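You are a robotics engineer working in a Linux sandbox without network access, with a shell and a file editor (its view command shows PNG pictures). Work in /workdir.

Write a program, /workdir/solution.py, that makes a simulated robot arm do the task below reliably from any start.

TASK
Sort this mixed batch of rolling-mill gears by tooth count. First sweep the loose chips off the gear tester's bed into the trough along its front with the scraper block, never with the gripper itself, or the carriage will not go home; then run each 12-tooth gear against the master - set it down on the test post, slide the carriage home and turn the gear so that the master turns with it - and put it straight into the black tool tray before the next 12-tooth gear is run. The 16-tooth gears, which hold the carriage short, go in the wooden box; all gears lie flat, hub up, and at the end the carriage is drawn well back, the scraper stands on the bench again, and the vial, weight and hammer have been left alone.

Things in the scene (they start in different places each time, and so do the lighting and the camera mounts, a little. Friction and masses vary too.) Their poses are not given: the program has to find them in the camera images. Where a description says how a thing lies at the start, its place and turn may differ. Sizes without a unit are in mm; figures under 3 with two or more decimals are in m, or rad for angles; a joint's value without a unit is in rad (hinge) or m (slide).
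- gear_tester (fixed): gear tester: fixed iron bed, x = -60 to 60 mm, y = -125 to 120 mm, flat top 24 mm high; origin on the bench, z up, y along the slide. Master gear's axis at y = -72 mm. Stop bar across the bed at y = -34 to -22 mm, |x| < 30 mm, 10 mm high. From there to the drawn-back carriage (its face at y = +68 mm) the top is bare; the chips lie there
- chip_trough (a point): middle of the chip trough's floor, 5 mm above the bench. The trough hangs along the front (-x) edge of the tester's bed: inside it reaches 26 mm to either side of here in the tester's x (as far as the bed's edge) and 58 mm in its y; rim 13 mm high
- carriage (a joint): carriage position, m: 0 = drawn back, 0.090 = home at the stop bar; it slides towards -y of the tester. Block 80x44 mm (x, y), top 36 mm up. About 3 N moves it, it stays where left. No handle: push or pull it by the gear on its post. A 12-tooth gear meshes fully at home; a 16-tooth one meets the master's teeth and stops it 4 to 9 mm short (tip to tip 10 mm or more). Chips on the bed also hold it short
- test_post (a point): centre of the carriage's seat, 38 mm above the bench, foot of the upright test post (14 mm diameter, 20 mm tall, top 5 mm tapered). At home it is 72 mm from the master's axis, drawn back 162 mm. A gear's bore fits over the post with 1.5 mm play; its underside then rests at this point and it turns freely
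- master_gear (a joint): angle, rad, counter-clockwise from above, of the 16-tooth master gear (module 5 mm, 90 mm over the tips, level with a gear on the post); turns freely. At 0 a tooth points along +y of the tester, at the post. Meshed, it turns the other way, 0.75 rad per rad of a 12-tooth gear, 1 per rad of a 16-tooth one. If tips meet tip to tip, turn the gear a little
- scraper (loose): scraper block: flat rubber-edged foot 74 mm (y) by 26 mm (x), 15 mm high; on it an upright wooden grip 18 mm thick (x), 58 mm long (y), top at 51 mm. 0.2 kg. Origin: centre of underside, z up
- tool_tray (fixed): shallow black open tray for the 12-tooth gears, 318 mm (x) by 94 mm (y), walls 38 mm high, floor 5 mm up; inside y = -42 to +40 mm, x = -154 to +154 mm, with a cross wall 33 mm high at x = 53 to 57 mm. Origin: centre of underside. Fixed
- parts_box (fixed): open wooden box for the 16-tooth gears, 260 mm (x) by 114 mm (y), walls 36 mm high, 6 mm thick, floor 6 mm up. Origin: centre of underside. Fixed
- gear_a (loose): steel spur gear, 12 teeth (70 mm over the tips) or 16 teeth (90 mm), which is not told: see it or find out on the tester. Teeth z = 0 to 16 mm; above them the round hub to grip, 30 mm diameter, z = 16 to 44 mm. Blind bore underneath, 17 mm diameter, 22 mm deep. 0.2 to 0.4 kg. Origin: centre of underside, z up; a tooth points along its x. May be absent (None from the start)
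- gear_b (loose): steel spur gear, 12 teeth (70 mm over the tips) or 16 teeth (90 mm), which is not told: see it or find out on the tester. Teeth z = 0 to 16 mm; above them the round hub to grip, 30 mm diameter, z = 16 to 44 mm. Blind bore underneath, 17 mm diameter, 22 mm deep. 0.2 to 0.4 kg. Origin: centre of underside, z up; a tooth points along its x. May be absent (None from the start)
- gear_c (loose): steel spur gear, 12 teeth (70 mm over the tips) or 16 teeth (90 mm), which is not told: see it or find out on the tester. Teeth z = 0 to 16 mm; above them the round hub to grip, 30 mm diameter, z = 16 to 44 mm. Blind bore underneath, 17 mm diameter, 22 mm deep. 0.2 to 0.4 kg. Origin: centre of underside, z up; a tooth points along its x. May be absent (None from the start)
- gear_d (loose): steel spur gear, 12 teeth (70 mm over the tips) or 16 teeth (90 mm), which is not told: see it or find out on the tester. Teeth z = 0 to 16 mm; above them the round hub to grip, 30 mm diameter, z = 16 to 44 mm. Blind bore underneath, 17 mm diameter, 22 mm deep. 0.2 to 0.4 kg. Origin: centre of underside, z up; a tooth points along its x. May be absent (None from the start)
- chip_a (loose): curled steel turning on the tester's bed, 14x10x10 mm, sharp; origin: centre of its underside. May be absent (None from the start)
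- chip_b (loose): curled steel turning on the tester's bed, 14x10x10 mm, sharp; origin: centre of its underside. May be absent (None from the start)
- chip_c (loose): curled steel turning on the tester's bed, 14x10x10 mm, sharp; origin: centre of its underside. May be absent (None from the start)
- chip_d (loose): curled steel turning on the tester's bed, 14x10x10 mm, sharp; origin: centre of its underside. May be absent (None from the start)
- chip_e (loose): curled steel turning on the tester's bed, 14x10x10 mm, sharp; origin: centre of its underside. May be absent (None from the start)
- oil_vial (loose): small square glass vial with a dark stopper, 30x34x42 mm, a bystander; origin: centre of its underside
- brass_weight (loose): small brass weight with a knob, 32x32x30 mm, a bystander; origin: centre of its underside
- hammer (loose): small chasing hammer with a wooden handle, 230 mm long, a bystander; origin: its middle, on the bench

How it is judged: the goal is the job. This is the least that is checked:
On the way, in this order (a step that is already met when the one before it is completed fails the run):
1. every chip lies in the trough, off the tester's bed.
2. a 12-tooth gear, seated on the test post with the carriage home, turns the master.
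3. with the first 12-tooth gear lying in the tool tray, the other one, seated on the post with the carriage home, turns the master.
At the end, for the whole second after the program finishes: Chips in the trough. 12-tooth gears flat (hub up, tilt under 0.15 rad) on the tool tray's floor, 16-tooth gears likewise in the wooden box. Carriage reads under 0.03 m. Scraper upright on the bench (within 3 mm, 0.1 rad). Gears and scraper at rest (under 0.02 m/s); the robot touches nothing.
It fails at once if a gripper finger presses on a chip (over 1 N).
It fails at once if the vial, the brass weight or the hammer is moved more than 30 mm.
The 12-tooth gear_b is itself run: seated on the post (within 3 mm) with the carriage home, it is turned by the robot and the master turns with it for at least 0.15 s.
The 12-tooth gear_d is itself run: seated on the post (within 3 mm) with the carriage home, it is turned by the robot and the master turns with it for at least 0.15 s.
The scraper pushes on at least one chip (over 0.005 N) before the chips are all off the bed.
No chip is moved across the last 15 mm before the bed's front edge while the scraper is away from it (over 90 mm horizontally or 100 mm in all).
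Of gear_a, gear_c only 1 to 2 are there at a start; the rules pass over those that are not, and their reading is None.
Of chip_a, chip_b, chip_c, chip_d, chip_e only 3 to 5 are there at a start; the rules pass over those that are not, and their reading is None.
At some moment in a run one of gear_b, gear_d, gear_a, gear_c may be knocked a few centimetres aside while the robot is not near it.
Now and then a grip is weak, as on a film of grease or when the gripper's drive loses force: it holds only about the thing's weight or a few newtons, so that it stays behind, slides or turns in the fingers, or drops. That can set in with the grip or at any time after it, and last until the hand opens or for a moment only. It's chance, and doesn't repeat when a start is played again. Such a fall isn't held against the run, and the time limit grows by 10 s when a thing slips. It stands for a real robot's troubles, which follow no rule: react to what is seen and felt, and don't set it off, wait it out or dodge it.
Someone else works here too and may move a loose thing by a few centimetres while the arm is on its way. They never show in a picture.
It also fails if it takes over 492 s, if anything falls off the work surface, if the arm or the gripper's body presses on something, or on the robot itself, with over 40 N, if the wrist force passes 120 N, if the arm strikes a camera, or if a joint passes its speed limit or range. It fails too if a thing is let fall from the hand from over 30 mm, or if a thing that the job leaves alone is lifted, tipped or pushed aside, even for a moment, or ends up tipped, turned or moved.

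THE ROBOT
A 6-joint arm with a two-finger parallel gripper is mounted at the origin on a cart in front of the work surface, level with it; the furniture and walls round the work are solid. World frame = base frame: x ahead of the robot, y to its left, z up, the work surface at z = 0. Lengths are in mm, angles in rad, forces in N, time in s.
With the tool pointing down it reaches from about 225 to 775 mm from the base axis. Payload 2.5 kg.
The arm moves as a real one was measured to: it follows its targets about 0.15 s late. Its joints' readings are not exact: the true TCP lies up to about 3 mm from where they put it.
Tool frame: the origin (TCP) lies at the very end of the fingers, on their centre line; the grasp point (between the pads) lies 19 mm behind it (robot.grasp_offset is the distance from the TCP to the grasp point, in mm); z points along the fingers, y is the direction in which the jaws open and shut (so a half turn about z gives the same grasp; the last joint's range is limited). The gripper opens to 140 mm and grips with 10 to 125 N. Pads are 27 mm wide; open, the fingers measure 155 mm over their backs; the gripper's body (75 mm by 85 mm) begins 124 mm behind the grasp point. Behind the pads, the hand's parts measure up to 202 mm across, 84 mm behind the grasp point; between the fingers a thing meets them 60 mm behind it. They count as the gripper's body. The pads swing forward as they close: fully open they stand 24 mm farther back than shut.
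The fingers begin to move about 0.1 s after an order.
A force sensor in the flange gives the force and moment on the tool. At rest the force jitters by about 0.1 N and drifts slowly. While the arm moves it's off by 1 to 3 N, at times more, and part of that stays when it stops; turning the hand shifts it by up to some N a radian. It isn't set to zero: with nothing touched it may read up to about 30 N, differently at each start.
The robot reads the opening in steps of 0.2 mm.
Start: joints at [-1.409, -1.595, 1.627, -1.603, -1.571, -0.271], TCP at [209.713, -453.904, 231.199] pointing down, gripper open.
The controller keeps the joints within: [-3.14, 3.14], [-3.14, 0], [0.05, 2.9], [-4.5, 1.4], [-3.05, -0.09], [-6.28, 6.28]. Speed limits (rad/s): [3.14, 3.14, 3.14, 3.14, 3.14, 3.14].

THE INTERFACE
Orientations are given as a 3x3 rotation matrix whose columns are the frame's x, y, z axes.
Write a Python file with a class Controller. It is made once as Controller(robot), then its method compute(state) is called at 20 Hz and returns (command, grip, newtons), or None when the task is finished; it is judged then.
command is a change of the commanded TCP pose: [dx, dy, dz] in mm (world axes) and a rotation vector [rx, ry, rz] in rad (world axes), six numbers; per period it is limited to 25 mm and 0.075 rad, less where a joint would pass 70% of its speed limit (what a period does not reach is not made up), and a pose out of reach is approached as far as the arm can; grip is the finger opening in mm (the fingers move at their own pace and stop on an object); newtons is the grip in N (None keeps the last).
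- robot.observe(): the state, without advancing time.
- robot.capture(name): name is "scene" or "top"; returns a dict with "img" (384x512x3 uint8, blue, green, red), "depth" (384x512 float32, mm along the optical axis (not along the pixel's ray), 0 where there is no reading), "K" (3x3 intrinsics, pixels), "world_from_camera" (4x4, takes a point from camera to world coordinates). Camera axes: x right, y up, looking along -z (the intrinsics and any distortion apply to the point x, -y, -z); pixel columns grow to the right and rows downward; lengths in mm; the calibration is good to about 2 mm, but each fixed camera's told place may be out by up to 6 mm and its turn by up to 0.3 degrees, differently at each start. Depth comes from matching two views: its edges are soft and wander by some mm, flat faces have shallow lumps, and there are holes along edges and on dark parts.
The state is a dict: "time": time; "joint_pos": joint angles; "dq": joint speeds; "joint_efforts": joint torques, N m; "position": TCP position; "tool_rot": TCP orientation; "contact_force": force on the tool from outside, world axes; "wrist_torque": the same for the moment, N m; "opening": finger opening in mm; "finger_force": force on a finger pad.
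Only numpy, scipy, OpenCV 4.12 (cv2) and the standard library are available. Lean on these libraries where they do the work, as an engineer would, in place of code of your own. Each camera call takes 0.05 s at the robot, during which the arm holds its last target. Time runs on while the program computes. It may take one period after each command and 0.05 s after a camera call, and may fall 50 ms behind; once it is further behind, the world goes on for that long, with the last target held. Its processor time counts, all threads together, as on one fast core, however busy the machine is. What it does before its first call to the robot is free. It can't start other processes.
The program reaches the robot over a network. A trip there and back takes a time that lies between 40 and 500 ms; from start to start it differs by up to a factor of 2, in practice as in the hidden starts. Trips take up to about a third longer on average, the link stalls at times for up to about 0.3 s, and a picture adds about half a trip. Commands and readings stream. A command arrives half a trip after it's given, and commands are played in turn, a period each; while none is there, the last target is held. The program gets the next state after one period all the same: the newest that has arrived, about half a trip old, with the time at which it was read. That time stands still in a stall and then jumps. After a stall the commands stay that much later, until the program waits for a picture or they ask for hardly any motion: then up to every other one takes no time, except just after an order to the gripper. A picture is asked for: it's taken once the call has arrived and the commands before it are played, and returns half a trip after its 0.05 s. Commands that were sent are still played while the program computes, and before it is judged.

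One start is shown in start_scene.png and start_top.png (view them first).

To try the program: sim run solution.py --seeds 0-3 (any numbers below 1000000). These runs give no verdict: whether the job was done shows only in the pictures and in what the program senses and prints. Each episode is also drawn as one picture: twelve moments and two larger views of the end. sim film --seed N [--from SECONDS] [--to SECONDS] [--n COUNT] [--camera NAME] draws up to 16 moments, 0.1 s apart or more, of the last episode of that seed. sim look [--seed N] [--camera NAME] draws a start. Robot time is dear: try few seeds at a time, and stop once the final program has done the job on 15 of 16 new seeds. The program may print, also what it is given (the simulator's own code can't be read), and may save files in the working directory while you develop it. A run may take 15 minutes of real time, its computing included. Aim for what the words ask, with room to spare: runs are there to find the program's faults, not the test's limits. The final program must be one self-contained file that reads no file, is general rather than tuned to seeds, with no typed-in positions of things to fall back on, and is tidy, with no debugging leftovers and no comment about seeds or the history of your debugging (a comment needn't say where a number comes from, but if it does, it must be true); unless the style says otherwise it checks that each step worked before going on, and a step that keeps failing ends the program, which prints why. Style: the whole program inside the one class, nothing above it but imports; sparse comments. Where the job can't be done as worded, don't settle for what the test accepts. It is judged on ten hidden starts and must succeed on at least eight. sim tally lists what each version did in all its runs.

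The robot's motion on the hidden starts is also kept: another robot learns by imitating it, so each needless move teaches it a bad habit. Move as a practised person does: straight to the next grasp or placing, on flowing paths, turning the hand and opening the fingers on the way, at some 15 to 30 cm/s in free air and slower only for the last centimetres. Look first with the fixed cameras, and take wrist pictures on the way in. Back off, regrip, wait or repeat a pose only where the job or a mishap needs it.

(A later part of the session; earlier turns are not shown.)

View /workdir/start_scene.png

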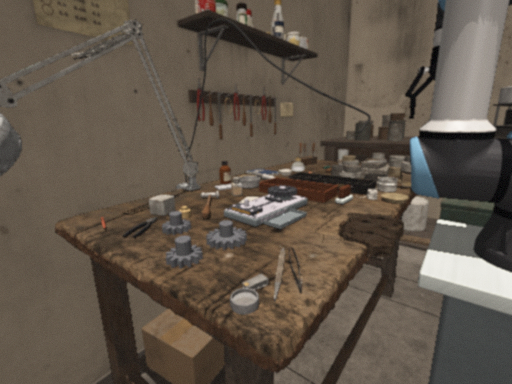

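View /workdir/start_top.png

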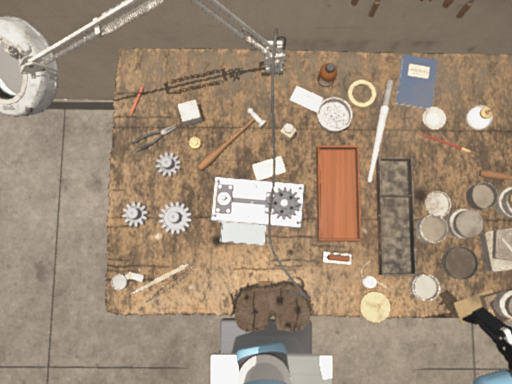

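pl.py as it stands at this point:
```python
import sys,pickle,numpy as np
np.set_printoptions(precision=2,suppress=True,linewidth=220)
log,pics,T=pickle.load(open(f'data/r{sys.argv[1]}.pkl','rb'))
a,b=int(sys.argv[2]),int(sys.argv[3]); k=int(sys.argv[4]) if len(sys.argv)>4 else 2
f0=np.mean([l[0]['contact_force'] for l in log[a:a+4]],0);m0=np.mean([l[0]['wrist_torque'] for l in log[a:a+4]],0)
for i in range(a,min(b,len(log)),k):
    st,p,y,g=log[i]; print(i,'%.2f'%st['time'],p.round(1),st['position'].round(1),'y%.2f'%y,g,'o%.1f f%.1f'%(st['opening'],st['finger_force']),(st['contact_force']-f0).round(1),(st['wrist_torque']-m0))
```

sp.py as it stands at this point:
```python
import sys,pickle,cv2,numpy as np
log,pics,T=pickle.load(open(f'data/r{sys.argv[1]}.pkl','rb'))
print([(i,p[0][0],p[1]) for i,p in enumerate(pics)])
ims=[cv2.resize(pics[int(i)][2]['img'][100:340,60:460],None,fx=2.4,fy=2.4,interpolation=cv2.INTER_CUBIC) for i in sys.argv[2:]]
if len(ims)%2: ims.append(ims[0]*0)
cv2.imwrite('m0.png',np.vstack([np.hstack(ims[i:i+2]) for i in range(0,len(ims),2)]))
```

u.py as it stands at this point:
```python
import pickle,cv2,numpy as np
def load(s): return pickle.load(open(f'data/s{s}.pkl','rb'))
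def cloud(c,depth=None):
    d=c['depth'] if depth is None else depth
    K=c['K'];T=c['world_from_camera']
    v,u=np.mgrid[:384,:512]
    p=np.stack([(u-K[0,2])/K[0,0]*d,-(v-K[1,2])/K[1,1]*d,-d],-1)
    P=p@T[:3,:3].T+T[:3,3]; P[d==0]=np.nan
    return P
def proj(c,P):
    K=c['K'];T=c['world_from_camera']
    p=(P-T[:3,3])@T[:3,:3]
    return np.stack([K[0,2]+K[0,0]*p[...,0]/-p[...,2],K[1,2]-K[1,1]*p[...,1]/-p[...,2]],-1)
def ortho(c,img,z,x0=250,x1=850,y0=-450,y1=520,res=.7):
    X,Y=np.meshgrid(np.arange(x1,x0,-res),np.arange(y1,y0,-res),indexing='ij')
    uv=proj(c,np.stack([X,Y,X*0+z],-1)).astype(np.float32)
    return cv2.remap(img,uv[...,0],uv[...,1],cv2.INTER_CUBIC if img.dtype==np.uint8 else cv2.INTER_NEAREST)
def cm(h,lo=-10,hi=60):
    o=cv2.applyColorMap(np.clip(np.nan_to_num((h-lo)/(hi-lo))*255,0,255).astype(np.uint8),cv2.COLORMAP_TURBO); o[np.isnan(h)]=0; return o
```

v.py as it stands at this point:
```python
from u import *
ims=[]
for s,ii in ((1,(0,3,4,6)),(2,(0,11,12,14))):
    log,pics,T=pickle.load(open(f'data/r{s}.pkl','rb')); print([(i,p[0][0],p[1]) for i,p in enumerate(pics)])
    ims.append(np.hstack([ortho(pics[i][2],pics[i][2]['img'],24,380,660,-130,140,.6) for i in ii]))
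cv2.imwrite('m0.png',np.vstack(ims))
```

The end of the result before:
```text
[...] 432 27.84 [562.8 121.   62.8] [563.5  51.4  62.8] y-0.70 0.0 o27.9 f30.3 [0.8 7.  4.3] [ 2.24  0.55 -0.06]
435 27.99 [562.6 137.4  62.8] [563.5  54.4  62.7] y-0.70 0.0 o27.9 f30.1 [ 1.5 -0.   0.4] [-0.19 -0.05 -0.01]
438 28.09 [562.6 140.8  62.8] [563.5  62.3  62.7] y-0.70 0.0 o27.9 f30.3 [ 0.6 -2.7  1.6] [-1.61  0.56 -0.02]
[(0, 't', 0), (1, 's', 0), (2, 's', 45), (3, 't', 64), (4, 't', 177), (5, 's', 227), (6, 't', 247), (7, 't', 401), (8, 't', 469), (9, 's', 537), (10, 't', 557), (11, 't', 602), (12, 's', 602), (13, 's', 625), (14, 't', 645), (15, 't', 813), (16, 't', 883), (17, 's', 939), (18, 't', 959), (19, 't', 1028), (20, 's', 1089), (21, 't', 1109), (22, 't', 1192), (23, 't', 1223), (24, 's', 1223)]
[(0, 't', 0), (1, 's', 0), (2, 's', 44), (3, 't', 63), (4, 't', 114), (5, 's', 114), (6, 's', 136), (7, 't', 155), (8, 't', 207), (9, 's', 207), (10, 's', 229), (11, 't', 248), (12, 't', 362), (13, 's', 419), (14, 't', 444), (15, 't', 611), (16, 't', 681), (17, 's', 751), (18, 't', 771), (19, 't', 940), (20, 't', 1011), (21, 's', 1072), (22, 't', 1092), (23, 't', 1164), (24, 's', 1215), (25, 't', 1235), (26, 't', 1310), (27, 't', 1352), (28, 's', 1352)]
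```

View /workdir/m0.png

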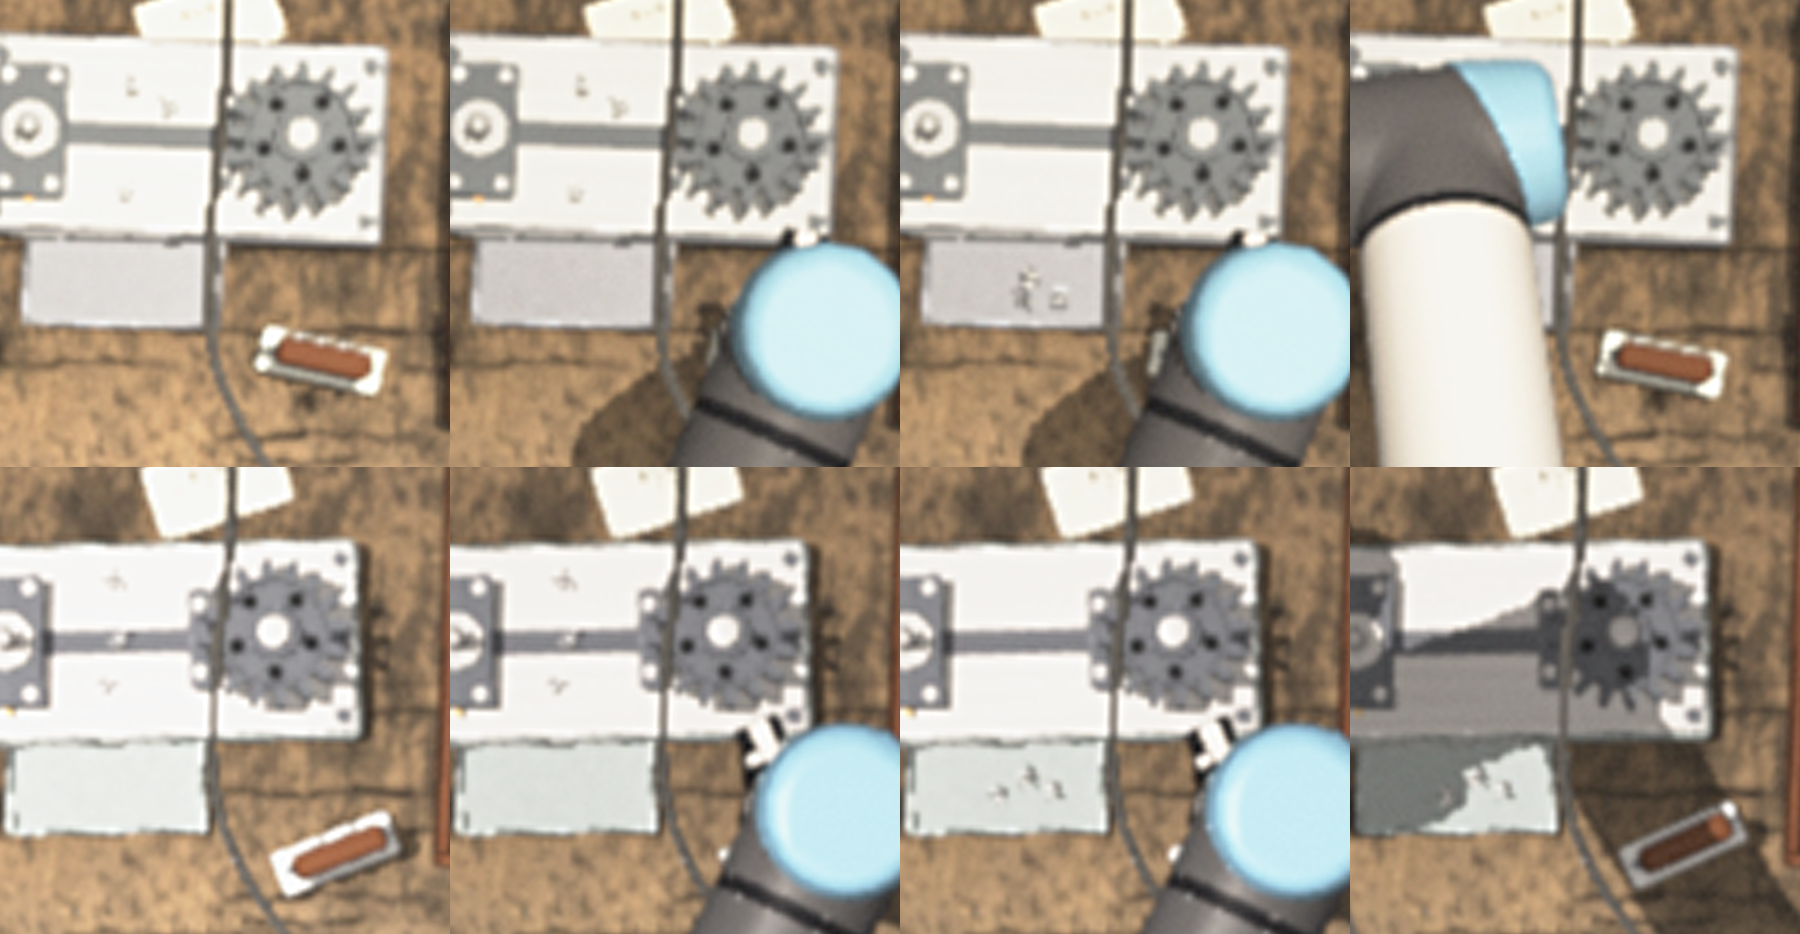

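```bash
cd /workdir; python3 pl.py 1 455 476 1; python3 pl.py 3 474 490 1;python3 pl.py 3 812 822 1; python3 pl.py 1 62 112 2; python3 pl.py 1 398 425 2; python3 sp.py 1 11 23
```

View /workdir/m0.png

```text
455 27.92 [ 652.  -320.2   39.2] [ 651.5 -318.7   65.5] y-5.55 0.0 o27.9 f30.0 [-0.7 -0.3 -0.3] [-0.05 -0.01 -0.  ]
456 27.97 [ 652.  -320.2   37.8] [ 651.6 -319.3   60. ] y-5.55 0.0 o27.9 f30.0 [-0.1  0.3 -0.1] [ 0.01  0.01 -0.  ]
457 28.02 [ 652.  -320.2   36.4] [ 651.6 -319.7   55.6] y-5.55 0.0 o27.9 f30.0 [0.3 0.2 0.5] [0.02 0.   0.  ]
458 28.07 [ 652.  -320.2   35. ] [ 651.7 -319.8   52.3] y-5.55 0.0 o27.9 f30.0 [ 0.6 -0.2  0. ] [0.02 0.   0.  ]
459 28.10 [ 652.  -320.2   33.6] [ 651.7 -319.9   50.5] y-5.55 0.0 o27.9 f30.0 [0.8 0.6 0.5] [ 0.03  0.   -0.01]
460 28.17 [ 652.  -320.2   32.2] [ 651.7 -320.    47.7] y-5.55 0.0 o27.9 f30.0 [0.1 0.6 0.1] [ 0.03  0.   -0.01]
461 28.19 [ 652.  -320.2   30.8] [ 651.8 -320.    46.8] y-5.55 0.0 o27.9 f30.0 [0.1 0.6 0.1] [ 0.03  0.01 -0.01]
462 28.26 [ 652.  -320.2   29.7] [ 651.8 -320.1   44.6] y-5.55 0.0 o27.9 f30.0 [-0.1 -0.1  0.5] [ 0.03  0.   -0.01]
463 28.30 [ 652.  -320.2   29. ] [ 651.8 -320.    43.4] y-5.55 0.0 o27.9 f30.0 [0.5 0.  0.2] [ 0.03  0.   -0.01]
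464 28.36 [ 652.  -320.2   29. ] [ 651.8 -320.1   41.7] y-5.55 0.0 o27.9 f30.0 [ 0.8 -0.2  0.4] [ 0.04  0.01 -0.  ]
465 28.40 [ 652.  -320.2   29. ] [ 651.8 -320.1   40.5] y-5.55 0.0 o27.9 f30.0 [ 0.5 -0.4  0.3] [ 0.04  0.01 -0.01]
466 28.46 [ 652.  -320.2   29. ] [ 651.8 -320.1   38.9] y-5.55 44 o27.9 f30.0 [ 0.1 -0.2  0.7] [0.04 0.01 0.01]
467 28.52 [ 652.  -320.2   29. ] [ 651.8 -320.1   37.3] y-5.55 44 o27.9 f30.1 [ 0.4 -0.3  1.8] [-0.01 -0.02 -0.  ]
468 28.56 [ 652.  -320.2   29. ] [ 652.  -320.2   36.3] y-5.55 44 o27.9 f30.5 [ 0.  -1.1  6.4] [-0.04 -0.01 -0.  ]
469 28.62 [ 652.  -320.2   29.9] [ 652.3 -320.5   35.3] y-5.55 44 o27.9 f30.9 [-0.6 -1.3 11.8] [-0.07  0.12  0.01]
470 29.28 [ 652.  -320.2   32.4] [ 652.  -320.2   29. ] y-5.55 44 o44.1 f0.0 [0.5 0.7 2.8] [ 0.04 -0.   -0.01]
471 29.33 [ 652.  -320.2   36.6] [ 652.  -320.2   29. ] y-5.55 44 o44.1 f0.0 [0.4 0.3 2.8] [ 0.04  0.01 -0.01]
472 29.39 [ 652.  -320.2   42.6] [ 652.  -320.2   29. ] y-5.55 44 o44.1 f0.0 [0.5 0.6 3.2] [ 0.04 -0.   -0.01]
473 29.43 [ 652.  -320.2   50.2] [ 652.  -320.2   29. ] y-5.55 44 o44.1 f0.0 [0.5 0.7 2.8] [ 0.05  0.01 -0.  ]
474 29.49 [ 652.  -320.2   59.6] [ 652.  -320.2   29. ] y-5.55 44 o44.1 f0.0 [0.4 0.4 2.7] [ 0.04  0.01 -0.01]
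475 29.53 [ 651.9 -319.8   69.8] [ 652.  -320.2   29. ] y-5.55 44 o44.1 f0.0 [0.7 0.6 2.8] [ 0.05  0.01 -0.01]
474 30.85 [ 628.8 -326.7   30.8] [ 628.4 -326.2   53.8] y-1.02 0.0 o27.9 f30.3 [-0.   0.1 -0.1] [-0.01  0.    0.  ]
475 30.90 [ 628.8 -326.7   29.7] [ 628.5 -326.4   50.9] y-1.02 0.0 o27.9 f30.3 [ 0.1 -0.2 -0.3] [-0.  0. -0.]
476 30.94 [ 628.8 -326.7   29. ] [ 628.6 -326.4   48.9] y-1.02 0.0 o27.9 f30.3 [ 0.1 -0.2  0.3] [ 0.   -0.01 -0.01]
477 30.99 [ 628.8 -326.7   29. ] [ 628.6 -326.5   47.1] y-1.02 0.0 o27.9 f30.3 [-0.1  0.3  0.1] [0.01 0.   0.  ]
478 31.04 [ 628.8 -326.7   29. ] [ 628.6 -326.5   45.4] y-1.02 0.0 o27.9 f30.3 [ 0.4 -0.3  0.2] [0.01 0.01 0.  ]
479 31.09 [ 628.8 -326.7   29. ] [ 628.6 -326.5   43.9] y-1.02 44 o27.9 f30.3 [ 0.4  0.1 -0.2] [0.01 0.01 0.  ]
480 31.14 [ 628.8 -326.7   29. ] [ 628.6 -326.5   42.5] y-1.02 44 o27.9 f30.3 [ 0.2 -0.3  0.2] [ 0.01  0.01 -0.  ]
481 31.18 [ 628.8 -326.7   29. ] [ 628.6 -326.5   41.4] y-1.02 44 o27.9 f30.3 [0.2 0.2 0.2] [ 0.01 -0.   -0.  ]
482 31.24 [ 628.8 -326.7   29.9] [ 628.6 -326.6   39.8] y-1.02 44 o27.9 f30.3 [0.1 0.2 0.2] [ 0.01  0.   -0.  ]
483 32.17 [ 628.8 -326.7   32.4] [ 628.8 -326.7   29. ] y-1.02 44 o44.1 f0.0 [-0.2 -0.4  3.1] [ 0.01  0.   -0.  ]
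484 32.23 [ 628.8 -326.7   36.8] [ 628.8 -326.7   29. ] y-1.02 44 o44.1 f0.0 [-0.1 -0.4  3.1] [ 0.01  0.   -0.  ]
485 32.27 [ 628.8 -326.7   42.8] [ 628.8 -326.7   29. ] y-1.02 44 o44.1 f0.0 [-0.3 -0.4  3. ] [ 0.01  0.01 -0.  ]
486 32.32 [ 628.8 -326.7   50.5] [ 628.8 -326.7   29. ] y-1.02 44 o44.1 f0.0 [ 0.  -0.4  3. ] [ 0.02  0.01 -0.01]
487 32.37 [ 628.8 -326.7   60. ] [ 628.8 -326.7   29. ] y-1.02 44 o44.1 f0.0 [-0.1 -0.4  2.9] [ 0.01  0.   -0.  ]
488 32.42 [ 628.7 -326.2   70.3] [ 628.8 -326.7   29. ] y-1.02 62.0 o44.1 f0.0 [-0.  -0.4  2.9] [ 0.01  0.01 -0.  ]
489 32.44 [ 628.1 -323.6   79. ] [ 628.8 -326.7   29. ] y-1.02 62.0 o44.1 f0.0 [-0.4 -0.3  3.2] [ 0.01  0.01 -0.  ]
812 51.12 [ 421.4 -327.6   29. ] [ 421.3 -327.4   47.7] y-0.83 0.0 o27.9 f30.0 [-0.1 -0.2  0.4] [-0.01 -0.01  0.  ]
813 51.16 [ 421.4 -327.6   29. ] [ 421.3 -327.4   46.2] y-0.83 0.0 o27.9 f30.0 [-0.3  0.2  0.8] [0.01 0.   0.  ]
814 51.21 [ 421.4 -327.6   29. ] [ 421.3 -327.5   44.6] y-0.83 44 o27.9 f30.0 [ 0.3  0.2 -0.1] [0. 0. 0.]
815 51.27 [ 421.4 -327.6   29. ] [ 421.3 -327.4   42.6] y-0.83 44 o27.9 f30.0 [ 0.1 -0.2 -1.1] [-0.    0.01 -0.  ]
816 51.33 [ 421.4 -327.6   29. ] [ 421.3 -327.5   41.3] y-0.83 44 o27.9 f30.0 [ 0.   0.3 -0.3] [ 0.  0. -0.]
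817 51.38 [ 421.4 -327.6   29.9] [ 421.3 -327.5   40. ] y-0.83 44 o27.9 f30.0 [ 0.3 -0.2 -0.3] [-0.    0.    0.01]
818 52.37 [ 421.4 -327.6   32.5] [ 421.4 -327.6   29. ] y-0.83 44 o44.1 f0.0 [0.1 0.3 1.6] [ 0.01  0.   -0.  ]
819 52.42 [ 421.4 -327.6   36.8] [ 421.4 -327.6   29. ] y-0.83 44 o44.1 f0.0 [-0.1  0.3  1.6] [0.01 0.01 0.  ]
820 52.48 [ 421.4 -327.6   42.9] [ 421.4 -327.6   29. ] y-0.83 44 o44.1 f0.0 [-0.   0.3  1.9] [0.01 0.01 0.  ]
821 52.52 [ 421.4 -327.6   50.8] [ 421.4 -327.6   29. ] y-0.83 44 o44.1 f0.0 [0.2 0.4 1.7] [ 0. -0.  0.]
62 5.32 [443.8 -52.1  27. ] [443.9 -52.1  50.8] y-3.36 0.0 o62.0 f0.0 [-0.2  0.1  0.3] [-0.03 -0.    0.  ]
64 5.42 [443.8 -52.1  27.9] [443.8 -52.1  39.6] y-3.36 0.0 o62.0 f0.0 [ 0.2 -0.4 -1.7] [-0.03 -0.02 -0.01]
66 6.11 [443.8 -52.1  34.5] [444.  -52.2  27.2] y-3.36 0.0 o16.7 f30.1 [-0.2  0.4  3.3] [0.09 0.03 0.  ]
68 6.20 [443.8 -52.1  47.9] [444.  -52.2  27.2] y-3.36 0.0 o16.7 f30.1 [-0.1  0.6  3.3] [ 0.08  0.03 -0.  ]
70 6.29 [444.1 -52.   67.6] [444.  -52.2  27.2] y-3.36 0.0 o16.7 f30.1 [-0.1  0.6  3.1] [0.1  0.03 0.  ]
72 6.39 [450.3 -48.8  84.6] [444.  -52.2  27.2] y-3.35 0.0 o16.7 f30.1 [-0.   0.3  2.7] [ 0.06 -0.02 -0.  ]
74 6.50 [465.2 -41.2  97. ] [443.5 -52.   28. ] y-3.34 0.0 o16.7 f29.5 [ 0.5 -0.4 -3.7] [-0.02 -0.   -0.  ]
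76 6.60 [487.5 -29.8 103.9] [443.4 -52.   33.1] y-3.33 0.0 o16.7 f29.2 [ 0.5  0.3 -4.7] [-0.02 -0.01  0.01]
78 6.71 [510.9 -17.8 106. ] [443.5 -52.   45.5] y-3.31 0.0 o16.5 f29.2 [-1.4 -1.5 -2.8] [-0.01  0.   -0.01]
80 6.79 [534.5  -5.8 106. ] [444.3 -51.8  59.4] y-3.28 0.0 o16.5 f29.2 [-0.9 -0.1 -4.8] [-0.05  0.08  0.01]
82 6.89 [558.    6.2 106. ] [449.1 -49.7  76.5] y-3.26 0.0 o16.5 f29.2 [-0.9 -1.5 -3.3] [-0.12  0.18 -0.01]
84 7.00 [581.5  18.2 106. ] [462.  -43.3  91.5] y-3.23 0.0 o16.5 f29.2 [-1.3 -1.  -2.4] [-0.11  0.18  0.  ]
86 7.11 [605.   30.2 104.4] [482.8 -32.9 101. ] y-3.21 0.0 o16.5 f29.2 [-1.1  1.7 -1.6] [-0.05  0.06 -0.01]
88 7.21 [627.4  41.7  98.9] [504.9 -21.6 104.8] y-3.19 0.0 o16.5 f29.2 [-0.9 -0.3 -3.4] [-0.03  0.02 -0.01]
90 7.29 [642.9  49.6  88.5] [524.2 -11.7 105.8] y-3.19 0.0 o16.5 f29.2 [ 0.3 -2.  -3.2] [-0.03  0.   -0.01]
92 7.40 [648.9  52.6  75.2] [549.5   1.3 106.2] y-3.18 0.0 o16.5 f29.2 [ 0.2 -0.9 -2.8] [-0.01 -0.01 -0.01]
94 7.50 [649.2  52.8  65.7] [573.   13.3 106.2] y-3.18 0.0 o16.5 f29.2 [ 0.6 -0.8 -1.3] [-0.01 -0.01 -0.  ]
96 7.60 [649.2  52.8  60.5] [596.6  25.3 104.8] y-3.18 0.0 o16.5 f29.2 [ 0.6  0.1 -3. ] [ 0.   -0.04 -0.02]
98 7.71 [649.2  52.8  57.4] [620.5  37.6  99.8] y-3.18 0.0 o16.5 f29.2 [ 2.1  0.2 -1.7] [ 0.06 -0.18 -0.01]
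100 7.80 [649.2  52.8  54.7] [635.7  45.6  91.6] y-3.18 0.0 o16.5 f29.2 [ 1.6  0.4 -1.4] [ 0.12 -0.31 -0.01]
102 7.90 [649.2  52.8  52.5] [644.4  50.3  81.5] y-3.18 0.0 o16.5 f29.2 [ 1.6  0.4 -2.2] [ 0.06 -0.17 -0.01]
104 8.01 [645.7  53.   52.5] [647.8  52.2  70.7] y-3.18 0.0 o16.5 f29.2 [ 1.1  0.8 -2.4] [ 0.01 -0.07 -0.01]
106 8.11 [638.3  53.3  52.5] [648.6  52.7  63.6] y-3.18 0.0 o16.5 f29.2 [ 1.3  0.3 -2.6] [-0.02 -0.03 -0.01]
108 8.18 [630.8  53.6  52.5] [648.8  52.8  60.5] y-3.18 0.0 o16.5 f29.2 [ 1.4  0.3 -2.4] [-0.02 -0.02 -0.  ]
110 8.31 [623.3  53.9  52.5] [649.1  53.   56.2] y-3.18 0.0 o16.5 f29.1 [0.7 1.5 0. ] [ 0.33  0.02 -0.02]
398 24.43 [584.1 116.2  62.8] [581.2  50.1  62.6] y-5.55 0.0 o27.9 f30.1 [-0.5 -0.3  0.2] [-0.   -0.05  0.01]
400 24.54 [584.1 117.2  62.8] [581.8  63.8  62.7] y-5.55 0.0 o27.9 f30.1 [ 0.3 -0.3 -0.5] [-0.    0.02  0.  ]
402 25.26 [584.1 117.2  66.3] [584.  116.7  62.7] y-5.55 0.0 o27.9 f30.1 [0.7 2.1 0.7] [ 0.55 -0.25 -0.01]
404 25.37 [584.1 117.2  76.7] [584.  116.7  62.6] y-5.55 0.0 o27.9 f30.1 [0.5 2.1 0.6] [ 0.55 -0.25 -0.01]
406 25.46 [584.2 116.5  88.7] [584.  116.7  62.6] y-5.55 0.0 o27.9 f30.1 [0.5 2.1 0.6] [ 0.55 -0.24 -0.01]
408 25.57 [585.7 107.2  97.3] [584.  116.7  62.7] y-5.55 0.0 o27.9 f30.1 [0.5 2.2 0.6] [ 0.54 -0.25 -0.01]
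410 25.64 [588.6  88.3 102.7] [583.9 116.8  62.8] y-5.55 0.0 o27.9 f29.9 [ 1.1  2.2 -1.4] [ 0.6  -0.39 -0.01]
412 25.77 [592.6  62.7 105.4] [583.8 116.8  66.1] y-5.55 0.0 o27.9 f29.9 [ 0.7  3.1 -2.4] [ 0.65 -0.39 -0.01]
414 25.85 [596.7  36.1 106. ] [583.7 116.8  72.2] y-5.55 0.0 o27.9 f29.9 [ 1.5  3.4 -2.1] [ 0.76 -0.36 -0.01]
416 25.97 [600.8   9.5 106. ] [584.2 115.9  84.4] y-5.55 0.0 o27.9 f30.0 [ 0.9  6.6 -0.4] [ 1.82 -0.29 -0.02]
418 26.06 [605.  -17.1 106. ] [585.3 109.7  92.8] y-5.55 0.0 o27.9 f30.0 [ 2.4  6.6 -0.7] [ 1.85 -0.27 -0.02]
420 26.17 [609.1 -43.7 106. ] [587.9  93.3  99.9] y-5.55 0.0 o27.9 f30.0 [ 0.8  7.5 -0.9] [ 1.82 -0.28 -0.02]
422 26.26 [613.2 -70.3 106. ] [591.2  72.9 103.4] y-5.55 0.0 o27.9 f30.0 [ 1.5  5.6 -0.8] [ 1.69 -0.29 -0.01]
424 26.37 [617.3 -96.8 106. ] [595.5  45.5 105.1] y-5.55 0.0 o27.9 f30.0 [-0.3  6.  -1.3] [ 1.64 -0.3  -0.01]
[(0, 't', 0), (1, 's', 0), (2, 's', 45), (3, 't', 64), (4, 't', 177), (5, 's', 227), (6, 't', 247), (7, 't', 401), (8, 't', 469), (9, 's', 537), (10, 't', 557), (11, 't', 602), (12, 's', 602), (13, 's', 625), (14, 't', 645), (15, 't', 813), (16, 't', 883), (17, 's', 939), (18, 't', 959), (19, 't', 1028), (20, 's', 1089), (21, 't', 1109), (22, 't', 1192), (23, 't', 1223), (24, 's', 1223)]
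```

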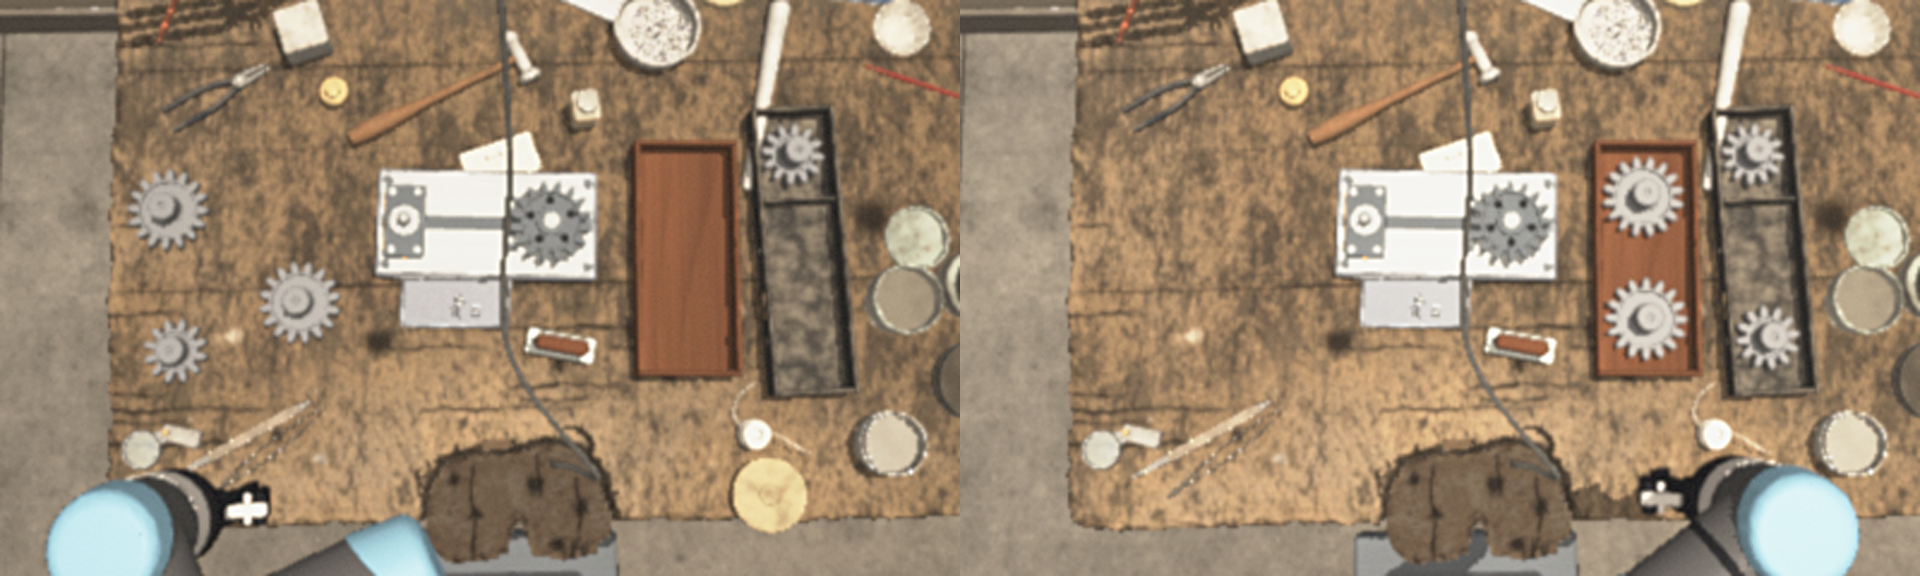

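```bash
cd /workdir; cat > v.py <<'E'
from u import *
log,pics,T=pickle.load(open(f'data/r1.pkl','rb')); v=pics[0][2]
P=cloud(v); B=v['img'][...,0]
m=(B>200)&(P[...,0]>600)&(P[...,0]<900)&(P[...,1]<-250)&(P[...,1]>-350)
Q=P[m]
for x in range(610,880,30):
    q=Q[abs(Q[:,0]-x)<10]
    if len(q): print(x,np.median(q,0).round(),len(q))
E
python3 v.py; python3 pl.py 3 20 1070 1 | awk '{print}' | sed -n '215,240p;535,556p;930,946p' | cut -c1-150
```

```text
610 [ 618. -262.    9.] 4
670 [ 674. -278.   25.] 10
700 [ 706. -283.   23.] 10
730 [ 729. -290.   15.] 34
760 [ 760. -297.   17.] 42
790 [ 789. -303.   19.] 42
820 [ 820. -309.   18.] 39
234 17.12 [606.4 267.4  52. ] [606.4 267.4  80. ] y-1.66 62.0 o62.0 f0.0 [-1.1  0.5  0.2] [ 0.06 -0.01 -0.03]
235 17.17 [606.4 267.4  46.8] [606.4 267.4  80. ] y-1.66 62.0 o62.0 f0.0 [-1.3  0.6  0.3] [ 0.05 -0.02 -0.02]
236 17.18 [606.4 267.4  41.5] [606.4 267.4  80. ] y-1.66 62.0 o62.0 f0.0 [-1.3  0.9  0.2] [ 0.06 -0.02 -0.03]
237 17.22 [606.4 267.4  36.3] [606.4 267.4  80. ] y-1.66 62.0 o62.0 f0.0 [-1.3  0.7  0.4] [ 0.05 -0.02 -0.02]
238 17.30 [606.4 267.4  31.1] [606.4 267.4  80. ] y-1.66 62.0 o62.0 f0.0 [-1.3  0.6  0.5] [ 0.06 -0.02 -0.02]
239 17.38 [606.4 267.4  27.2] [606.4 267.4  80. ] y-1.66 62.0 o62.0 f0.0 [-1.1  0.6  0.4] [ 0.05 -0.02 -0.03]
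240 17.43 [606.4 267.4  24.8] [606.4 267.4  79.9] y-1.66 62.0 o62.0 f0.0 [-1.6  0.5  0.6] [ 0.06 -0.02 -0.03]
241 17.48 [606.4 267.4  24. ] [606.5 267.4  79.2] y-1.66 62.0 o62.0 f0.0 [-1.   0.6  0.6] [ 0.06 -0.02 -0.03]
242 17.51 [606.4 267.4  24. ] [606.5 267.4  78.3] y-1.66 62.0 o62.0 f0.0 [-0.8  0.5  0.3] [ 0.06 -0.03 -0.03]
243 17.54 [606.4 267.4  24. ] [606.5 267.4  76.9] y-1.66 0.0 o62.0 f0.0 [-1.2  0.7  0.3] [ 0.06 -0.02 -0.02]
244 17.62 [606.4 267.4  24. ] [606.5 267.4  72.1] y-1.66 0.0 o62.0 f0.0 [-1.2  0.6  0.8] [ 0.06 -0.03 -0.02]
245 17.67 [606.4 267.4  24. ] [606.6 267.4  68.9] y-1.66 0.0 o62.0 f0.0 [-0.1  0.   1. ] [ 0.06 -0.03 -0.02]
246 17.73 [606.4 267.4  24. ] [606.6 267.4  63.8] y-1.66 0.0 o62.0 f0.0 [0.6 0.9 1.6] [ 0.06 -0.03 -0.02]
247 17.77 [606.4 267.4  24. ] [606.5 267.4  58.9] y-1.66 0.0 o62.0 f0.0 [0.2 1.5 0.4] [ 0.06 -0.02 -0.02]
248 17.82 [606.4 267.4  24.8] [606.5 267.4  53.9] y-1.66 0.0 o62.0 f0.0 [-1.3  2.3 -0.1] [ 0.06 -0.03 -0.02]
249 18.69 [606.4 267.4  27.3] [606.6 267.5  24.4] y-1.66 0.0 o27.9 f30.3 [-0.7  0.5  4.5] [ 0.02  0.19 -0.02]
250 18.74 [606.4 267.4  31.4] [606.6 267.5  24.4] y-1.66 0.0 o27.9 f30.3 [-0.6  0.4  4.7] [ 0.02  0.19 -0.02]
251 18.77 [606.4 267.4  37.1] [606.6 267.5  24.4] y-1.66 0.0 o27.9 f30.3 [-0.5  0.2  4.7] [ 0.02  0.19 -0.03]
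252 18.81 [606.4 267.4  44.5] [606.6 267.5  24.4] y-1.66 0.0 o27.9 f30.3 [-0.7  0.4  4.6] [ 0.02  0.2  -0.03]
253 18.86 [606.4 267.3  53.6] [606.6 267.5  24.4] y-1.66 0.0 o27.9 f30.3 [-0.5  0.6  4.4] [ 0.02  0.2  -0.03]
254 18.92 [605.9 266.1  64.2] [606.6 267.5  24.4] y-1.66 0.0 o27.9 f30.3 [-0.8  0.3  4.9] [ 0.02  0.2  -0.03]
255 18.95 [604.8 262.8  75.1] [606.6 267.5  24.4] y-1.67 0.0 o27.9 f30.3 [-1.   0.4  4.5] [ 0.02  0.2  -0.02]
256 19.00 [603.  257.9  84.2] [606.6 267.5  24.4] y-1.68 0.0 o27.9 f30.3 [-0.4  0.4  4.7] [ 0.02  0.2  -0.03]
257 19.08 [600.5 251.1  91.7] [606.6 267.4  24.4] y-1.70 0.0 o27.9 f30.3 [-0.7  0.2  4.7] [ 0.03  0.2  -0.02]
258 19.12 [597.3 242.3  97.8] [606.6 267.5  24.4] y-1.71 0.0 o27.9 f30.3 [-0.7  0.5  4.5] [ 0.02  0.19 -0.03]
259 19.18 [593.3 231.2 102.2] [606.6 267.5  24.4] y-1.74 0.0 o27.9 f30.3 [-0.6  0.4  4.6] [ 0.03  0.19 -0.03]
554 36.57 [459.2 393.1  67.7] [459.2 393.1  80. ] y-1.66 62.0 o62.0 f0.0 [-1.   1.1  1. ] [ 0.06 -0.03 -0.03]
555 36.60 [459.2 393.1  62.5] [459.2 393.1  80. ] y-1.66 62.0 o62.0 f0.0 [-0.8  1.   0.6] [ 0.06 -0.03 -0.02]
556 36.65 [459.2 393.1  57.2] [459.2 393.1  80. ] y-1.66 62.0 o62.0 f0.0 [-0.9  0.9  0.6] [ 0.07 -0.03 -0.02]
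557 36.73 [459.2 393.1  52. ] [459.2 393.1  80. ] y-1.66 62.0 o62.0 f0.0 [-1.   1.1  0.6] [ 0.06 -0.03 -0.03]
558 36.77 [459.2 393.1  46.8] [459.2 393.1  80. ] y-1.66 62.0 o62.0 f0.0 [-0.7  1.2  0.7] [ 0.06 -0.03 -0.02]
559 36.83 [459.2 393.1  41.5] [459.2 393.1  80. ] y-1.66 62.0 o62.0 f0.0 [-0.8  0.9  0.7] [ 0.06 -0.03 -0.02]
560 36.88 [459.2 393.1  36.3] [459.2 393.1  80. ] y-1.66 62.0 o62.0 f0.0 [-0.7  1.   0.7] [ 0.06 -0.03 -0.02]
561 36.92 [459.2 393.1  31.1] [459.2 393.2  80. ] y-1.66 62.0 o62.0 f0.0 [-1.   1.2  0.7] [ 0.07 -0.02 -0.02]
562 36.96 [459.2 393.1  27.2] [459.2 393.1  80. ] y-1.66 62.0 o62.0 f0.0 [-0.8  0.9  0.8] [ 0.06 -0.02 -0.02]
563 37.02 [459.2 393.1  24.8] [459.3 393.1  79.9] y-1.66 62.0 o62.0 f0.0 [-0.7  1.2  0.8] [ 0.06 -0.03 -0.02]
564 37.07 [459.2 393.1  24. ] [459.3 393.2  79.4] y-1.66 62.0 o62.0 f0.0 [-0.9  0.7  1.1] [ 0.07 -0.03 -0.02]
565 37.12 [459.2 393.1  24. ] [459.3 393.2  77.9] y-1.66 62.0 o62.0 f0.0 [-0.1  1.1  1.3] [ 0.07 -0.04 -0.02]
566 37.17 [459.2 393.1  24. ] [459.3 393.2  75.9] y-1.66 0.0 o62.0 f0.0 [-0.2  1.2  0.8] [ 0.05 -0.02 -0.01]
567 37.21 [459.2 393.1  24. ] [459.3 393.2  74.2] y-1.66 0.0 o62.0 f0.0 [-0.3  1.4  1.2] [ 0.06 -0.02 -0.02]
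568 37.24 [459.2 393.1  24. ] [459.3 393.2  72.2] y-1.66 0.0 o62.0 f0.0 [-0.7  2.   1.2] [ 0.06 -0.03 -0.02]
569 37.28 [459.2 393.1  24. ] [459.4 393.2  69. ] y-1.66 0.0 o62.0 f0.0 [-0.3  1.2  1.4] [ 0.06 -0.03 -0.02]
570 37.33 [459.2 393.1  24. ] [459.4 393.2  64.6] y-1.66 0.0 o62.0 f0.0 [0.3 1.4 1.1] [ 0.06 -0.03 -0.02]
571 37.41 [459.2 393.1  24.9] [459.3 393.2  57.3] y-1.66 0.0 o62.0 f0.0 [0.5 1.3 1.1] [ 0.06 -0.03 -0.03]
572 38.28 [459.2 393.1  27.3] [459.5 393.3  24.5] y-1.66 0.0 o27.9 f30.1 [-2.1 -0.3  6.5] [-0.29  0.4  -0.02]
573 38.30 [459.2 393.1  31.5] [459.5 393.3  24.5] y-1.66 0.0 o27.9 f30.1 [-2.1 -0.2  6.9] [-0.29  0.39 -0.02]
574 38.34 [459.2 393.1  37.3] [459.5 393.3  24.5] y-1.66 0.0 o27.9 f30.1 [-2.3 -0.1  6.7] [-0.29  0.4  -0.02]
575 38.42 [459.2 393.1  44.8] [459.5 393.2  24.5] y-1.66 0.0 o27.9 f30.1 [-2.2 -0.1  6.8] [-0.29  0.4  -0.02]
949 60.66 [ 462.7 -181.1   36. ] [ 462.6 -177.3   74.4] y-1.66 0.0 o27.7 f30.2 [-0.7  0.8 -3.9] [-0.15 -0.03 -0.02]
950 60.71 [ 462.7 -181.1   34.6] [ 462.4 -179.1   67.9] y-1.66 0.0 o27.7 f30.2 [-0.5 -0.2 -3.9] [-0.06 -0.03 -0.02]
951 60.76 [ 462.7 -181.1   33.2] [ 462.4 -180.    62.3] y-1.66 0.0 o27.7 f30.2 [ 0.2  0.9 -3.4] [-0.01 -0.02 -0.02]
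952 60.80 [ 462.7 -181.1   31.8] [ 462.3 -180.3   58.4] y-1.66 0.0 o27.7 f30.2 [-0.3  0.7 -3.5] [ 0.01 -0.02 -0.03]
953 60.85 [ 462.7 -181.1   30.7] [ 462.3 -180.6   54.7] y-1.66 0.0 o27.7 f30.2 [-0.4  0.7 -3.8] [ 0.03 -0.02 -0.03]
954 60.91 [ 462.7 -181.1   30. ] [ 462.3 -180.8   51.5] y-1.66 0.0 o27.7 f30.2 [-0.1  0.3 -2.5] [ 0.04 -0.02 -0.02]
955 60.93 [ 462.7 -181.1   30. ] [ 462.3 -180.8   50.2] y-1.66 0.0 o27.7 f30.2 [ 0.1  0.9 -2.6] [ 0.04 -0.03 -0.02]
956 60.98 [ 462.7 -181.1   30. ] [ 462.4 -180.9   48.3] y-1.66 0.0 o27.7 f30.2 [-0.3  1.2 -2.9] [ 0.05 -0.04 -0.02]
957 61.08 [ 462.7 -181.1   30. ] [ 462.4 -180.9   45.3] y-1.66 44 o27.7 f30.2 [-0.4  1.3 -2.4] [ 0.05 -0.02 -0.02]
958 61.12 [ 462.7 -181.1   30. ] [ 462.4 -180.9   43.8] y-1.66 44 o27.7 f30.2 [-0.9  0.8 -2.5] [ 0.05 -0.02 -0.02]
959 61.17 [ 462.7 -181.1   30. ] [ 462.4 -180.9   42.4] y-1.66 44 o27.7 f30.2 [-0.8  0.9 -2.7] [ 0.05 -0.02 -0.02]
960 61.20 [ 462.7 -181.1   30.9] [ 462.4 -180.9   41.7] y-1.66 44 o27.7 f30.2 [-1.   0.4 -2.8] [ 0.04 -0.03 -0.02]
961 62.20 [ 462.7 -181.1   33.4] [ 462.6 -181.1   30. ] y-1.66 44 o44.1 f0.0 [-0.4  1.2  0.3] [ 0.06 -0.02 -0.02]
962 62.24 [ 462.7 -181.1   37.7] [ 462.7 -181.1   30. ] y-1.66 44 o44.1 f0.0 [-0.6  1.2  0.5] [ 0.06 -0.02 -0.02]
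963 62.29 [ 462.7 -181.1   43.7] [ 462.6 -181.1   30. ] y-1.66 44 o44.1 f0.0 [-0.4  1.4  0.3] [ 0.06 -0.02 -0.02]
964 62.31 [ 462.7 -181.1   51.4] [ 462.6 -181.1   30. ] y-1.66 44 o44.1 f0.0 [-0.3  1.   0.5] [ 0.06 -0.02 -0.02]
965 62.36 [ 462.7 -181.1   60.9] [ 462.7 -181.1   30. ] y-1.66 44 o44.1 f0.0 [-0.7  1.5  0.7] [ 0.06 -0.02 -0.02]
```

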